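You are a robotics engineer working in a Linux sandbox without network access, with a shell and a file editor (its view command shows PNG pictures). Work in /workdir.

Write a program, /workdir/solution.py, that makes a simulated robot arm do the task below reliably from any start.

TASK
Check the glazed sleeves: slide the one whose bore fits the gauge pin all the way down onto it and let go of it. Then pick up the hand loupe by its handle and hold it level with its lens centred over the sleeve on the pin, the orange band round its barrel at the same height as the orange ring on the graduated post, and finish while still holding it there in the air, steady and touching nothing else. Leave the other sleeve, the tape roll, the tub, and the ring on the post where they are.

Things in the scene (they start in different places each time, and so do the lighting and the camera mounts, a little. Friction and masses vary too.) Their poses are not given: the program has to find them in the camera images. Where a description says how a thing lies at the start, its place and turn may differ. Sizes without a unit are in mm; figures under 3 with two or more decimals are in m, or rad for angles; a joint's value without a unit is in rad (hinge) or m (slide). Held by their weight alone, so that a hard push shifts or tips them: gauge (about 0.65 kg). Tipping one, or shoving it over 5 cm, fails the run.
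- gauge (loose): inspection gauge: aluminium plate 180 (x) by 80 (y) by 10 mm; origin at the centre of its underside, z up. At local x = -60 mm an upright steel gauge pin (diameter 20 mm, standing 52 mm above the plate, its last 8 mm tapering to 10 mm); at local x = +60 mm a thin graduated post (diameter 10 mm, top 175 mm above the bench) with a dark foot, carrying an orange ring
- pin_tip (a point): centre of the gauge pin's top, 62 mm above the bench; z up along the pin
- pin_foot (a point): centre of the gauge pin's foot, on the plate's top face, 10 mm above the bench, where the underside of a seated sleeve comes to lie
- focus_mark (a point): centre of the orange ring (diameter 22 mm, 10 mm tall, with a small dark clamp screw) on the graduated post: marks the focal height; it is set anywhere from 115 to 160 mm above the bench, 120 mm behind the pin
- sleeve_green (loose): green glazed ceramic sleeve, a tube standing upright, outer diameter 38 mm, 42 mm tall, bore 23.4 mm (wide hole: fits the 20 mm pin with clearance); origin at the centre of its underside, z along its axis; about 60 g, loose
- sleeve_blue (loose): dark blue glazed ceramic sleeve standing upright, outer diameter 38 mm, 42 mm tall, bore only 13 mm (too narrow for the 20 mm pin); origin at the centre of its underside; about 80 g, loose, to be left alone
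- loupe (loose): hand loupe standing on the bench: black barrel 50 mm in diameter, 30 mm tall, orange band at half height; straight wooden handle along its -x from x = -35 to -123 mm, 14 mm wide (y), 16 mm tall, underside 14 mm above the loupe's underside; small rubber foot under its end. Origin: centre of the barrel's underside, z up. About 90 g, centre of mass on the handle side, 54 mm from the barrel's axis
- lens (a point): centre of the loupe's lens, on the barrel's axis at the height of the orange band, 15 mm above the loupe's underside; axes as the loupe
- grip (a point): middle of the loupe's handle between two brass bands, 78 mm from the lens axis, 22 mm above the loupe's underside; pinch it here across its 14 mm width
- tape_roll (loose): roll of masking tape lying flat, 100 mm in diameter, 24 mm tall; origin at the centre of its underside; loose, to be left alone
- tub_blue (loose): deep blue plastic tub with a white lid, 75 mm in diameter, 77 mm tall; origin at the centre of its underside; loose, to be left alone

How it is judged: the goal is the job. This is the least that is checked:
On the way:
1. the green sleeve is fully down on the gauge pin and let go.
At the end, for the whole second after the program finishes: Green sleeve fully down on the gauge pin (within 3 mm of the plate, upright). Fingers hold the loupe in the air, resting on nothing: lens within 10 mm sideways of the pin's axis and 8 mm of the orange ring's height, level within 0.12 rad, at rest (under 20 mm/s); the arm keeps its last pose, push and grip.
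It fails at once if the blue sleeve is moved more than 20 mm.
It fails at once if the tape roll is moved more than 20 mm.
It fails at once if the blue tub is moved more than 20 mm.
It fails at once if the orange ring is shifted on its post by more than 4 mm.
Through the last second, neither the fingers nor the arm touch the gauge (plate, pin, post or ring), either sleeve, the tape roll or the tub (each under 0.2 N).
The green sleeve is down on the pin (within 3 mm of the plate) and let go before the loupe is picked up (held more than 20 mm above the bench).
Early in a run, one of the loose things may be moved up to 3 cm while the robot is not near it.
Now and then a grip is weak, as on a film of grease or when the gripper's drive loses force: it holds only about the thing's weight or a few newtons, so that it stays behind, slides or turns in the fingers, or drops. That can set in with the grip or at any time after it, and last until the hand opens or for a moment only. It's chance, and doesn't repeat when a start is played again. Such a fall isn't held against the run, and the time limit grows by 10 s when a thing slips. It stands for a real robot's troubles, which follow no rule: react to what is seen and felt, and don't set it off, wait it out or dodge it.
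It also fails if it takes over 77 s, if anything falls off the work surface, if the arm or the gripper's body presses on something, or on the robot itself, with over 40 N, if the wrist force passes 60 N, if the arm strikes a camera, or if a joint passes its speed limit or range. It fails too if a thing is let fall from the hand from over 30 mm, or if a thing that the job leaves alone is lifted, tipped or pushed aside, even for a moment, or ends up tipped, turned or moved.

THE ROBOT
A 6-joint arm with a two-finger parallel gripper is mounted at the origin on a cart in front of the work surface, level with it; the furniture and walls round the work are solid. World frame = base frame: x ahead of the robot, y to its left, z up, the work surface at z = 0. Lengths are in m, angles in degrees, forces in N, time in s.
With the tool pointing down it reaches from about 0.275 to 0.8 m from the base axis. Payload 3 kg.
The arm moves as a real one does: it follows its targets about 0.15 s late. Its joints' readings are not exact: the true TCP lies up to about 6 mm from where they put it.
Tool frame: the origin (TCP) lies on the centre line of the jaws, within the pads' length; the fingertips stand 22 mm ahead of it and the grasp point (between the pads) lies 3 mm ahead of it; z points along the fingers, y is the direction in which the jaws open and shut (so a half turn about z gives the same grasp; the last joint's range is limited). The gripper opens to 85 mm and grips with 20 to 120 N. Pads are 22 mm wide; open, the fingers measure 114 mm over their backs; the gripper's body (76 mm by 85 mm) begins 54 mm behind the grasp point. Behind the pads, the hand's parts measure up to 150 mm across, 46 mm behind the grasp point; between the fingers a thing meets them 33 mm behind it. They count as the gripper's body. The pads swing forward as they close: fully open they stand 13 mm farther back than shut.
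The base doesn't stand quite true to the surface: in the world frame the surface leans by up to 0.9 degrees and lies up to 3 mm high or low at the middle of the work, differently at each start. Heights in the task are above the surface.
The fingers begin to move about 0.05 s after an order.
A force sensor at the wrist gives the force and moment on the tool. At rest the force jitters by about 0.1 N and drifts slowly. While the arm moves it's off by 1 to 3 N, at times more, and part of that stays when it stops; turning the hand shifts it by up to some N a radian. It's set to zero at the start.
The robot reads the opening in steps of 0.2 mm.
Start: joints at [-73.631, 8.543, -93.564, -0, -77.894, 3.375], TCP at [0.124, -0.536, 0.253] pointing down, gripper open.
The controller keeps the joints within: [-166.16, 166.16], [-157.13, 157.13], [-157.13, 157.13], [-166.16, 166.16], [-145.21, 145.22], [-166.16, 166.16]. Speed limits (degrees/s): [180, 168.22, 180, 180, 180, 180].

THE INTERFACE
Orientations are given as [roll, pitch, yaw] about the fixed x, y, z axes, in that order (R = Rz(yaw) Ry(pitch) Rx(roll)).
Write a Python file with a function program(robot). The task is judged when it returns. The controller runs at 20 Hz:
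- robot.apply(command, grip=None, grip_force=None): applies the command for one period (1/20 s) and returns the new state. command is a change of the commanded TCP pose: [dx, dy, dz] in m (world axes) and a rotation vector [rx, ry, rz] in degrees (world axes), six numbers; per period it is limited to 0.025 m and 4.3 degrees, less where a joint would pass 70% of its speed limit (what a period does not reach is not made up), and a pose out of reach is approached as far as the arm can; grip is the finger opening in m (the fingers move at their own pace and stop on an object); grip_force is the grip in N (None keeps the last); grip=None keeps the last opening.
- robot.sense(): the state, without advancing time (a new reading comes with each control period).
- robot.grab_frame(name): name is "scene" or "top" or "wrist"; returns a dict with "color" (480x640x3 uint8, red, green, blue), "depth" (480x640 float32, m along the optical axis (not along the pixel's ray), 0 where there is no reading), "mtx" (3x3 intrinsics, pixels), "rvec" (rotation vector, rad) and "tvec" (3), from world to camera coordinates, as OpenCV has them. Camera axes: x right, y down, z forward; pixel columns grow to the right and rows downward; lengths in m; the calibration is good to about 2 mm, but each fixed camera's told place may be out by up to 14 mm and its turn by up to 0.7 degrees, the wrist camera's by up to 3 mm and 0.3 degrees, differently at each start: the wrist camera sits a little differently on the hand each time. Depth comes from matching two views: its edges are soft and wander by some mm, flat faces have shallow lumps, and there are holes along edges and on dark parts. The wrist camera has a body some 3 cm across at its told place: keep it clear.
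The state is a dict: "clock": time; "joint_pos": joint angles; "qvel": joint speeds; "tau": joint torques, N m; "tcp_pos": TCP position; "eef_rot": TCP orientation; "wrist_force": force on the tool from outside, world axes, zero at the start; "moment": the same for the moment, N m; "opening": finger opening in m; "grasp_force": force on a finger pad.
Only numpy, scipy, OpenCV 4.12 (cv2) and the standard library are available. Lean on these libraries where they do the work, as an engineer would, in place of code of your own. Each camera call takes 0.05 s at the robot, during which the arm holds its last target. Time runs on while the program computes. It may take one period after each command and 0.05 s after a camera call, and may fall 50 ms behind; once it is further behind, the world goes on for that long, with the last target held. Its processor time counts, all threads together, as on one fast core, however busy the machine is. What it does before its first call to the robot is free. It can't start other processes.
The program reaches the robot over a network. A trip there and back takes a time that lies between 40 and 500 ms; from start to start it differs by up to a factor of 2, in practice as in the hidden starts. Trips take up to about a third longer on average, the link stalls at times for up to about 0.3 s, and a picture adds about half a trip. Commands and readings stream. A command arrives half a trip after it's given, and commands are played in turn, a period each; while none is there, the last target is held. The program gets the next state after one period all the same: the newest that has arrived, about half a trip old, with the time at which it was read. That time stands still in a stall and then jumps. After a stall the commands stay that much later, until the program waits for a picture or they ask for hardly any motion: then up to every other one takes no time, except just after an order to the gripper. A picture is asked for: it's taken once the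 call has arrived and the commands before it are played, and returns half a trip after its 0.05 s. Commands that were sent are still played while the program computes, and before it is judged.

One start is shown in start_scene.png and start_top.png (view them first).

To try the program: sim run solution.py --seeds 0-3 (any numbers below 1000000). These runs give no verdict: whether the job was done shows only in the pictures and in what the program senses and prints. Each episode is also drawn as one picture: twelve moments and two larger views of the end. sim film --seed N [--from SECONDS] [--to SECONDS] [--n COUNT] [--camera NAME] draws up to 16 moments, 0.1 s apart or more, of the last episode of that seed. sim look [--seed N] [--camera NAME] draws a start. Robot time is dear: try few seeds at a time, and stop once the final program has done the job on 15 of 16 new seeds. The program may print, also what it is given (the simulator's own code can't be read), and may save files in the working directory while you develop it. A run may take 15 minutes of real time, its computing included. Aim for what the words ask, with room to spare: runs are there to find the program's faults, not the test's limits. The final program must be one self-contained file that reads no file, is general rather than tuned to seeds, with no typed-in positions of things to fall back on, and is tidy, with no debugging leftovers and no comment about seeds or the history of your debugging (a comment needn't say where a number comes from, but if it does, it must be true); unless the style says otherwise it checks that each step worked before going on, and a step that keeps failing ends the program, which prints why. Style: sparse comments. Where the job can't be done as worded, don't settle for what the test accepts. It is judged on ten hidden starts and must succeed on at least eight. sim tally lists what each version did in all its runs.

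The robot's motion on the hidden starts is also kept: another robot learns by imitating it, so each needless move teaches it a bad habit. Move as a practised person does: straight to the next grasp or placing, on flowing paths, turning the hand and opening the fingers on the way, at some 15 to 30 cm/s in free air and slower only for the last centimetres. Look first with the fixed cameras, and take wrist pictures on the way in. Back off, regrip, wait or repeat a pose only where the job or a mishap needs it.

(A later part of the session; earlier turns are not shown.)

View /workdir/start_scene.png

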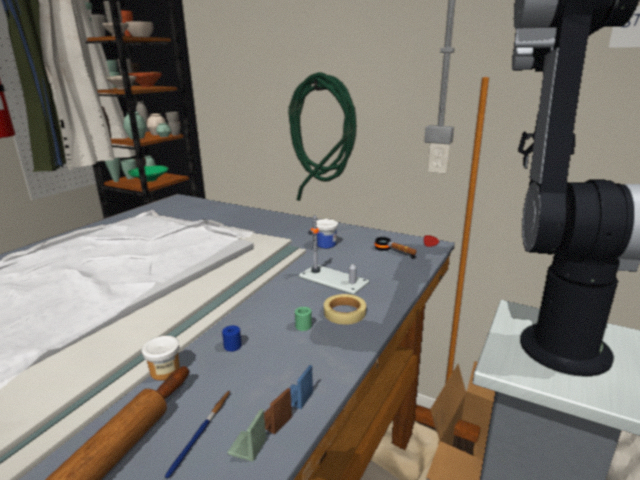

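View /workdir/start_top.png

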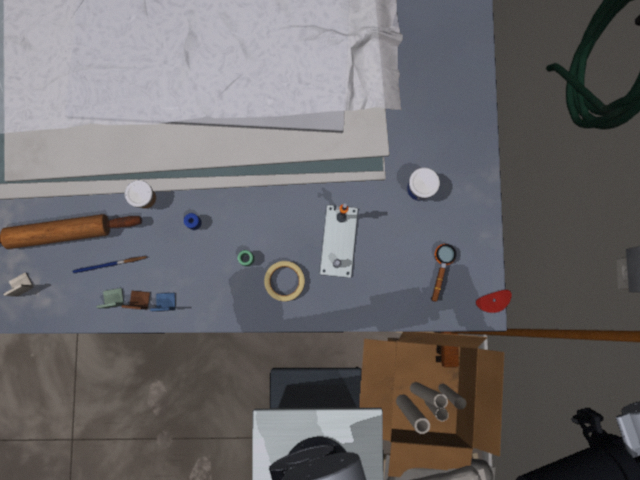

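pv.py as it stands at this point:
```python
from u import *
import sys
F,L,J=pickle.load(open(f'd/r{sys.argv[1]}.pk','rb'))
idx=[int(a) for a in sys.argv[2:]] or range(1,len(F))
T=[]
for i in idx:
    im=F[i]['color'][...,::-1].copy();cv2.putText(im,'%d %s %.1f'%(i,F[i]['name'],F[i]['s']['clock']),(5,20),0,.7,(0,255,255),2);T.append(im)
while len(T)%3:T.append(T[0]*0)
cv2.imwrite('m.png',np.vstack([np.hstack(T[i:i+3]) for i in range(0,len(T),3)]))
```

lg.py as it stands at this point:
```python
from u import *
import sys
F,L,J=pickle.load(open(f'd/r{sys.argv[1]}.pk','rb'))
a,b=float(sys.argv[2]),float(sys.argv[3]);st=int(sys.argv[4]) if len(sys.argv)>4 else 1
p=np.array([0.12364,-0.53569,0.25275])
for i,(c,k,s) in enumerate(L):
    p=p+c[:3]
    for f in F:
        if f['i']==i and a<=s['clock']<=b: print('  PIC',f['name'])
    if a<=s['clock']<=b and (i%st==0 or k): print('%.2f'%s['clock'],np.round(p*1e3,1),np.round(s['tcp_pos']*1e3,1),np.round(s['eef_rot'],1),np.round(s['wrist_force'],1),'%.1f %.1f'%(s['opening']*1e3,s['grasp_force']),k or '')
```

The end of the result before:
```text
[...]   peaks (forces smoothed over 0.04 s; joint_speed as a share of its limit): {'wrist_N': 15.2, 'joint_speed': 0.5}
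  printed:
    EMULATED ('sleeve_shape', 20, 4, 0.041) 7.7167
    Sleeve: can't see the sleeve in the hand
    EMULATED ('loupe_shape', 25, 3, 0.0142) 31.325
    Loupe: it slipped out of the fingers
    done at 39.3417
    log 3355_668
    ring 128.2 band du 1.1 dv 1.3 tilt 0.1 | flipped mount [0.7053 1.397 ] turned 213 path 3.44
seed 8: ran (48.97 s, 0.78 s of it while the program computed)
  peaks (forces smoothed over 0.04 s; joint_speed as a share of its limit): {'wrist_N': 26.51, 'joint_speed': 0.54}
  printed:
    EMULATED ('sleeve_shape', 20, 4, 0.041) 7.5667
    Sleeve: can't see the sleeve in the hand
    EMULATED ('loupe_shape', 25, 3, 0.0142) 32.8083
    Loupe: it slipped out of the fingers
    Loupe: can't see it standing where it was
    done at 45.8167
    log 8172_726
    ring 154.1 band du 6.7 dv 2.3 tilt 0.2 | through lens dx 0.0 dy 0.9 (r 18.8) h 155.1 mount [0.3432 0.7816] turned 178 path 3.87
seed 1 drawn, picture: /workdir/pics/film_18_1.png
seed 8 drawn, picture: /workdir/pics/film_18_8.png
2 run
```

```bash
cd /workdir; python3 pv.py 8172_726; python3 -c "
import cv2;i=cv2.imread('m.png');cv2.imwrite('m2.png',cv2.resize(i,None,fx=.6,fy=.6,interpolation=cv2.INTER_AREA))"; python3 pv.py 3355_668; python3 -c "
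import cv2;i=cv2.imread('m.png');cv2.imwrite('m.png',cv2.resize(i,None,fx=.6,fy=.6,interpolation=cv2.INTER_AREA))"; python3 lg.py 8172_726 7.4 43 6 | cut -c1-140
```

View /workdir/m.png

View /workdir/m2.png

```text
7.47 [461.6 160.1 122.1] [403.1 228.8  72.7] [178.5  -0.2 -76.1] [-0.7  1.8  0.3] 38.0 30.2 
7.62 [481.2 135.6 133.9] [415.8 214.8  92.2] [178.6  -0.  -74.2] [-0.6  0.6 -0.9] 38.0 30.2 {'grip': 0.041}
7.64 [485.  130.9 136.2] [419.1 211.   94.9] [178.6   0.  -73.8] [-0.7  1.3 -0.8] 38.0 30.2 {'grip': 0.041}
7.72 [487.2 128.1 137.5] [431.3 196.4 103.6] [178.6   0.1 -72.4] [-0.6  0.9 -1.5] 38.0 30.2 {'grip': 0.041}
7.77 [488.2 126.8 138.2] [438.  188.6 108.3] [178.7   0.2 -71.7] [ 0.5  1.6 -0.4] 38.0 30.2 {'grip': 0.041}
7.79 [488.5 126.4 138.4] [442.2 183.8 111.2] [178.7   0.2 -71.3] [ 0.7  1.2 -0.2] 38.0 30.2 {'grip': 0.0}
  PIC wrist
8.51 [488.6 126.4 138.4] [487.8 127.3 138.8] [178.9   0.2 -66.9] [-0.1  0.3 -0. ] 0.0 0.0 
8.67 [488.6 126.4 138.4] [488.3 126.6 138.8] [178.9   0.2 -67. ] [ 0.1  0.2 -0.1] 0.0 0.0 {'grip': 0.062}
8.82 [488.6 126.4 138.4] [488.5 126.3 138.9] [178.9   0.1 -67. ] [ 0.1  0.4 -0.1] 0.0 0.0 
9.11 [488.6 126.4 138.4] [488.6 126.1 138.9] [178.9   0.1 -67. ] [0.2 0.4 0.2] 23.2 0.0 
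9.42 [488.6 126.4 138.4] [488.6 126.1 138.9] [178.9   0.1 -67. ] [ 0.1  0.3 -0.1] 62.0 0.0 
9.72 [488.6 126.4 138.4] [488.6 126.1 138.9] [178.9   0.1 -67. ] [0.2 0.3 0. ] 62.0 0.0 
  PIC wrist
10.27 [488.6 126.6 138.3] [488.6 126.1 138.9] [178.9   0.1 -67. ] [0.  0.4 0. ] 62.0 0.0 {'grip': 0.062}
10.46 [489.1 142.7 132.2] [488.6 126.1 138.9] [178.9   0.1 -67. ] [0.  0.4 0.1] 62.0 0.0 
10.76 [489.9 171.5 121.3] [488.7 128.8 136.8] [178.7   0.1 -69.1] [ 0.  -0.8 -0. ] 62.0 0.0 
  PIC wrist
  PIC wrist
12.23 [489.5 172.8 116.8] [490.2 171.1 122. ] [178.9  -0.2 -76.9] [ 0.2 -0.2 -0.1] 62.0 0.0 
12.53 [487.7 177.8  97.7] [489.9 173.3 120.6] [178.9  -1.7 -77.3] [ 0.2 -0.2 -0.1] 62.0 0.0 
12.84 [486.2 182.2  74.2] [490.  178.3 104.4] [179.  -18.6 -75.5] [ 0.7 -0.1  1. ] 62.0 0.0 
13.14 [486.  182.6  40.2] [485.9 182.9  80.9] [178.5 -37.8 -72.9] [0.9 0.7 0.2] 62.0 0.0 
13.43 [486.  182.6  25.1] [484.4 182.8  51.3] [178.2 -44.3 -72.2] [-0.3  0.1  0.4] 62.0 0.0 
13.64 [486.  182.6  24.4] [485.5 182.6  33.6] [178.4 -44.5 -72.2] [0.4 0.5 0.2] 62.0 0.0 {'grip': 0.0, 'grip_force': 30.0}
13.72 [486.  182.6  24.4] [485.6 182.6  29.7] [178.4 -44.6 -72.2] [-0.3  0.6 -0.3] 62.0 0.0 
14.03 [486.  182.6  24.4] [486.  182.8  25.3] [178.4 -44.6 -72.2] [-0.   0.4  0. ] 43.8 0.0 
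14.34 [486.  182.6  30.2] [486.2 182.8  25.4] [178.5 -44.6 -72.2] [0.2 0.6 1. ] 35.7 34.6 
14.63 [486.  182.8  72.3] [486.2 182.8  25.4] [178.5 -44.6 -72.2] [0.2 0.6 1. ] 35.7 34.6 
14.94 [493.4 209.4  95.4] [488.3 183.7  55.8] [178.6 -44.7 -72.1] [ 0.4  0.3 -0.5] 35.7 34.4 
15.23 [500.1 251.   92. ] [487.7 189.   89.8] [178.1 -42.7 -70.4] [-0.4 -0.6 -0.5] 35.7 34.4 
15.54 [492.9 271.7  88.3] [495.3 233.1  95.3] [177.9 -27.5 -60. ] [0.4 1.1 0.7] 35.7 34.4 
15.82 [471.9 271.   84.7] [491.2 260.5  88.6] [177.5 -10.4 -48.8] [-0.2 -0.7 -0.2] 35.7 34.4 
16.14 [437. 249.  81.] [480.9 275.   91.2] [178.8   8.3 -36.5] [ 0.2  0.7 -0.8] 35.7 34.4 
16.44 [413.8 230.2  57.7] [453.8 264.6  87.4] [179.   26.2 -24.7] [ 0.4  0.5 -0.7] 35.7 34.4 
16.74 [413.5 230.   37.5] [419.8 238.8  77.8] [179.2  42.  -14.5] [ 0.7  0.2 -0.4] 35.7 34.4 
17.04 [413.5 230.   30. ] [411.  230.7  48.4] [179.2  45.9 -12.4] [ 0.3  0.4 -0.4] 35.7 34.4 
17.33 [413.5 230.   29.1] [413.2 230.   35. ] [179.4  45.8 -12.5] [ 0.5  0.3 -0.5] 35.7 34.4 
17.49 [413.5 230.   29.1] [413.5 229.9  32.2] [179.4  45.8 -12.6] [-3.9 -2.1 20.4] 35.7 35.9 {'grip': 0.062}
17.60 [413.5 230.   29.1] [413.6 229.9  32.2] [179.4  45.9 -12.5] [-3.9 -1.9 24.6] 35.7 36.3 
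17.93 [413.5 230.   29.3] [414.  230.   30.1] [179.5  45.7 -12.6] [ 0.4 -0.2 -0.2] 60.0 0.0 {'grip': 0.062}
18.23 [413.5 230.   53.3] [413.9 230.   29.9] [179.4  45.7 -12.6] [ 0.5  0.1 -0.2] 62.0 0.0 
18.54 [412.9 230.1  95.7] [413.9 230.   30. ] [179.4  45.7 -12.6] [ 0.4  0.1 -0.7] 62.0 0.0 
18.84 [409.2 230.8 111.4] [415.1 229.9  68.1] [179.4  45.5 -12.5] [0.9 0.4 0.3] 62.0 0.0 
19.13 [405.5 231.5 122.1] [413.2 227.5 101.9] [179.5  38.1 -13.3] [ 0.7 -0.3  0.5] 62.0 0.0 
  PIC wrist
19.97 [404.9 231.6 123.6] [405.6 230.3 125.2] [179.6   1.2 -12.9] [0.1 0.1 0.1] 62.0 0.0 
20.27 [404.4 231.   99.9] [405.1 231.3 124.3] [179.6   1.  -12.7] [ 0.5  0.2 -0. ] 62.0 0.0 
20.57 [404.  230.5  58.9] [406.1 232.1 117.3] [179.8   0.6 -12.6] [0.4 0.3 1.1] 62.0 0.0 
20.88 [404.  230.5  35.4] [404.  230.3  73. ] [179.4   0.8 -12.6] [ 0.6  0.3 -0.1] 62.0 0.0 
21.15 [404.  230.5  31.9] [403.9 230.2  43.6] [179.3   0.8 -12.6] [ 0.3 -0.1 -0.2] 62.0 0.0 {'grip': 0.0, 'grip_force': 30.0}
21.47 [404.  230.5  31.9] [404.  230.3  32.8] [179.3   0.8 -12.6] [ 0.4  0.2 -0.2] 59.7 0.0 
21.77 [404.  230.5  32.7] [404.3 230.5  32.8] [179.4   0.7 -12.6] [-0.5 -0.  10.6] 35.9 31.3 
22.07 [404.1 230.3  63.8] [404.3 230.4  32.8] [179.4   0.7 -12.6] [-0.5  0.  10.5] 35.9 31.3 
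22.38 [421.5 195.  102.3] [400.3 227.8  43.2] [178.9   1.2 -12.6] [ 0.5 -0.4 -1.9] 35.9 30.0 
22.67 [454.9 127.  130.4] [407.5 217.7  87.2] [179.2   0.9 -14.6] [0.4 1.7 0. ] 35.9 30.0 
22.98 [464.9 106.7 138.7] [440.7 153.3 119.3] [179.    0.7 -25.1] [ 0.8  0.6 -1.5] 35.9 30.1 
  PIC wrist
23.72 [475.3 102.8 132.6] [464.8 106.8 139.3] [179.1   0.5 -32.6] [ 0.1  0.1 -0.7] 35.9 30.0 
24.01 [503.8  92.3 115.7] [468.4 105.2 140.4] [179.2   0.4 -32.7] [-0.4 -0.4 -0. ] 35.9 30.1 
24.30 [513.9  88.4 101.8] [492.3  96.1 123.7] [179.1   0.4 -32.6] [ 0.6 -0.6 -0.6] 35.9 30.1 
24.62 [513.7  88.3  89.7] [512.5  88.4 106.2] [179.2   0.4 -32.7] [ 1.1  0.2 -0.6] 35.9 30.1 
24.92 [513.3  88.3  70.2] [516.7  88.9  97.1] [179.5   0.1 -32.6] [ 0.2 -0.  -0.5] 35.9 30.1 
25.22 [512.9  88.1  48.4] [514.5  88.4  79.8] [179.3   0.2 -32.6] [ 0.2 -0.  -0.3] 35.9 30.1 
25.51 [512.8  88.1  41.9] [513.2  87.8  55.6] [179.2   0.3 -32.5] [ 0.3  1.  -1.3] 35.9 30.1 
25.67 [512.8  88.1  41.9] [512.9  87.7  47.2] [179.2   0.3 -32.5] [ 0.6  0.3 -0.6] 35.9 30.1 {'grip': 0.062}
25.81 [512.8  88.1  41.9] [512.9  87.7  43.6] [179.2   0.3 -32.5] [ 0.2  0.1 -0.3] 35.9 30.1 
  PIC wrist
26.64 [512.8  88.1  52.5] [513.1  87.8  42.7] [179.2   0.3 -32.6] [0.4 0.2 0.2] 62.0 0.0 
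26.96 [512.4  81.2  94.5] [512.6  87.6  42.9] [179.2   0.3 -32.6] [ 0.5  0.  -0.7] 62.0 0.0 
27.24 [507.9  12.7 108.6] [510.   86.1  75.8] [178.9   0.5 -32.7] [ 0.4  1.1 -0.5] 62.0 0.0 
27.56 [502.4 -70.9 115.3] [514.7  42.  110.2] [179.6  -0.1 -37.7] [1.  1.2 0.5] 62.0 0.0 
27.84 [ 496.9 -154.4  122. ] [509.1 -35.9 116.9] [179.5  -0.1 -46.4] [0.5 1.  0. ] 62.0 0.0 
28.12 [ 491.4 -238.   128.6] [ 500.3 -114.4  123.2] [179.5  -0.  -55.3] [-0.5 -0.3  0.1] 62.0 0.0 
28.43 [ 486.6 -310.8  134.5] [ 495.4 -200.   131.7] [179.6  -0.2 -64.8] [ 0.1  0.8 -1. ] 62.0 0.0 
  PIC wrist
29.26 [ 485.9 -320.4  135.1] [ 485.9 -320.2  136.3] [179.  -0. -78.] [ 0.1  0.1 -0.1] 62.0 0.0 {'grip': 0.042}
29.31 [ 485.8 -320.   134.5] [ 486.  -320.3  136.2] [179.  -0. -78.] [0.1 0.2 0.1] 62.0 0.0 
29.59 [ 482.4 -302.8  108.8] [ 486.  -320.4  135.8] [178.9  -0.  -78. ] [ 0.   0.1 -0.2] 48.9 0.0 
29.90 [ 478.5 -283.9   69.3] [ 483.7 -316.5  125. ] [179.1  -0.1 -78.3] [ 0.1 -0.7  0.6] 42.1 0.0 
30.20 [ 478.3 -283.    38.1] [ 478.9 -290.4   84.8] [179.    0.3 -77.7] [-0.3  0.2  0.3] 42.1 0.0 
30.49 [ 478.3 -283.    29. ] [ 478.4 -283.4   49. ] [179.1   0.4 -77.7] [-0.2  0.4 -0.5] 42.1 0.0 
30.61 [ 478.3 -283.    29. ] [ 478.2 -283.2   39.1] [179.1   0.5 -77.7] [ 0.2 -0.1 -0.3] 42.1 0.0 {'grip': 0.0, 'grip_force': 70.0}
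  PIC scene
31.23 [ 478.3 -283.    31.6] [ 478.7 -283.3   29.9] [179.2   0.4 -77.7] [ 1.   1.  13.7] 12.3 71.6 
31.54 [ 478.3 -283.    63.2] [ 478.7 -283.3   29.9] [179.2   0.4 -77.7] [ 1.2  1.  13.8] 12.3 71.6 
  PIC wrist
32.29 [ 478.4 -281.5   69.3] [ 477.9 -283.    68.8] [179.1   0.5 -77.7] [-0.  0. -1.] 12.3 69.5 
32.62 [ 480.8 -228.6   81.1] [ 478.2 -283.1   69.2] [179.1   0.5 -77.7] [-0.4 -0.1 -1.3] 12.3 69.5 
32.86 [ 483.9 -160.4   96.3] [ 482.6 -266.    76.2] [179.5   0.2 -77.9] [ 0.3 -0.9 -1.7] 12.3 69.5 {'grip': 0.0142}
32.89 [ 484.5 -146.7   99.3] [ 482.4 -259.1   77.2] [179.4   0.3 -77.9] [ 0.2 -1.6 -0.6] 12.3 69.5 {'grip': 0.0142}
32.95 [ 485.1 -133.1  102.4] [ 482.3 -245.5   79.6] [179.3   0.3 -77.9] [ 0.1 -1.5 -1.5] 12.3 69.5 {'grip': 0.0142}
32.99 [ 485.7 -119.4  105.4] [ 482.6 -235.    81.9] [179.3   0.3 -77.9] [-0.3 -1.1 -0.6] 12.3 69.5 {'grip': 0.0}
33.21 [488.2 -64.8 117.6] [ 485.8 -176.7   95.6] [179.4   0.2 -77.8] [0.3 0.1 0.2] 14.3 0.0 
33.52 [491.2   0.7 132.2] [489.7 -94.  114.3] [179.4   0.2 -77.8] [ 0.4 -0.2  0.3] 0.0 0.0 
33.82 [491.3   3.5 132.8] [491.2 -16.5 130.2] [179.2   0.2 -77.6] [ 0.3  1.6 -0.2] 0.0 0.0 {'grip': 0.062}
34.12 [491.3   3.5 132.8] [489.8   3.3 132.5] [178.9   0.2 -77.7] [ 0.2 -0.3  0.2] 3.5 0.0 
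34.38 [491.3   3.5 132.8] [491.2   3.4 133.8] [179.1   0.2 -77.8] [-0.1 -0.   0.2] 43.3 0.0 
34.71 [491.3   3.5 132.8] [491.5   3.5 134. ] [179.1   0.2 -77.8] [ 0.1  0.4 -0. ] 62.0 0.0 
  PIC wrist
  PIC scene
35.85 [489.9   4.  132.7] [491.3   3.4 133.2] [179.    0.2 -77.8] [ 0.1  0.2 -0.1] 62.0 0.0 
36.16 [439.6  24.  129.4] [491.3   3.4 133.2] [179.    0.2 -77.8] [-0.  -0.2 -0.1] 62.0 0.0 
36.46 [375.   49.8 125.2] [463.3  13.7 129.9] [178.4   0.1 -81.4] [ 0.1 -0.3 -0.1] 62.0 0.0 
  PIC wrist
37.17 [368.2  52.5 124.8] [368.9  51.5 125.5] [179.    0.  -92.9] [ 0.2 -0.  -0. ] 62.0 0.0 
37.33 [368.2  52.5 124.8] [368.2  51.7 125.3] [178.9   0.1 -93. ] [ 0.  -0.  -0.3] 62.0 0.0 {'grip': 0.062}
37.49 [368.2  52.5 124.8] [367.9  51.9 125.3] [178.9   0.1 -93. ] [ 0.   0.  -0.4] 62.0 0.0 
  PIC wrist
  PIC top
38.69 [368.3  52.3 124.8] [368.4  52.7 125.3] [179.1   0.2 -92.9] [ 0.   0.2 -0.2] 62.0 0.0 
38.99 [387.6  15.3 126.3] [368.5  52.7 125.3] [179.1   0.2 -92.9] [-0.1  0.2  0. ] 62.0 0.0 
39.30 [426.3 -58.9 129.3] [375.   36.  125.7] [179.1   0.3 -91.5] [-0.5  0.5  0.1] 62.0 0.0 
39.59 [ 465.  -133.4  132.4] [410.1 -26.5 129. ] [179.1   0.5 -88.7] [-0.5 -0.2  0.5] 62.0 0.0 
39.80 [ 494.3 -189.5  134.6] [438.4 -76.9 131.2] [179.3   0.6 -86.5] [-1.2  0.4  0. ] 62.0 0.0 
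  PIC wrist
40.74 [ 496.1 -192.9  134.7] [ 495.9 -192.3  135.3] [179.    0.1 -81.6] [ 0.2  0.2 -0.3] 62.0 0.0 {'grip': 0.042}
40.83 [ 495.9 -191.5  132.6] [ 496.1 -192.6  135.4] [179.    0.1 -81.6] [ 0.2  0.  -0.2] 62.0 0.0 
41.11 [ 492.2 -170.5  102. ] [ 496.1 -193.   135.2] [178.9   0.1 -81.6] [-0.1 -0.  -0.3] 45.1 0.0 
41.42 [ 489.5 -154.9   62.9] [ 494.8 -185.5  120. ] [179.1   0.  -82.2] [-0.4  0.3  0.2] 42.1 0.0 
41.74 [ 489.4 -154.6   35. ] [ 489.9 -159.6   77.3] [178.9   0.1 -82.3] [-0.4  0.7  0.4] 42.1 0.0 
42.03 [ 489.4 -154.6   28.9] [ 489.4 -155.    43.6] [178.9   0.3 -82.5] [ 0.1  0.7 -0.5] 42.1 0.0 
42.09 [ 489.4 -154.6   28.9] [ 489.3 -155.    39.2] [178.9   0.3 -82.5] [-0.1 -0.  -0.2] 42.1 0.0 {'grip': 0.0, 'grip_force': 70.0}
42.33 [ 489.4 -154.6   28.9] [ 489.4 -154.8   30.2] [179.    0.3 -82.5] [-0.1 -0.2  0.1] 42.1 0.0 
42.62 [ 489.4 -154.6   29. ] [ 489.8 -154.9   29.8] [179.    0.3 -82.5] [ 1.1  1.2 14.9] 12.5 71.7 
42.92 [ 489.4 -154.6   52.2] [ 489.8 -154.9   29.8] [179.    0.3 -82.5] [ 1.   1.1 14.9] 12.5 71.7
```

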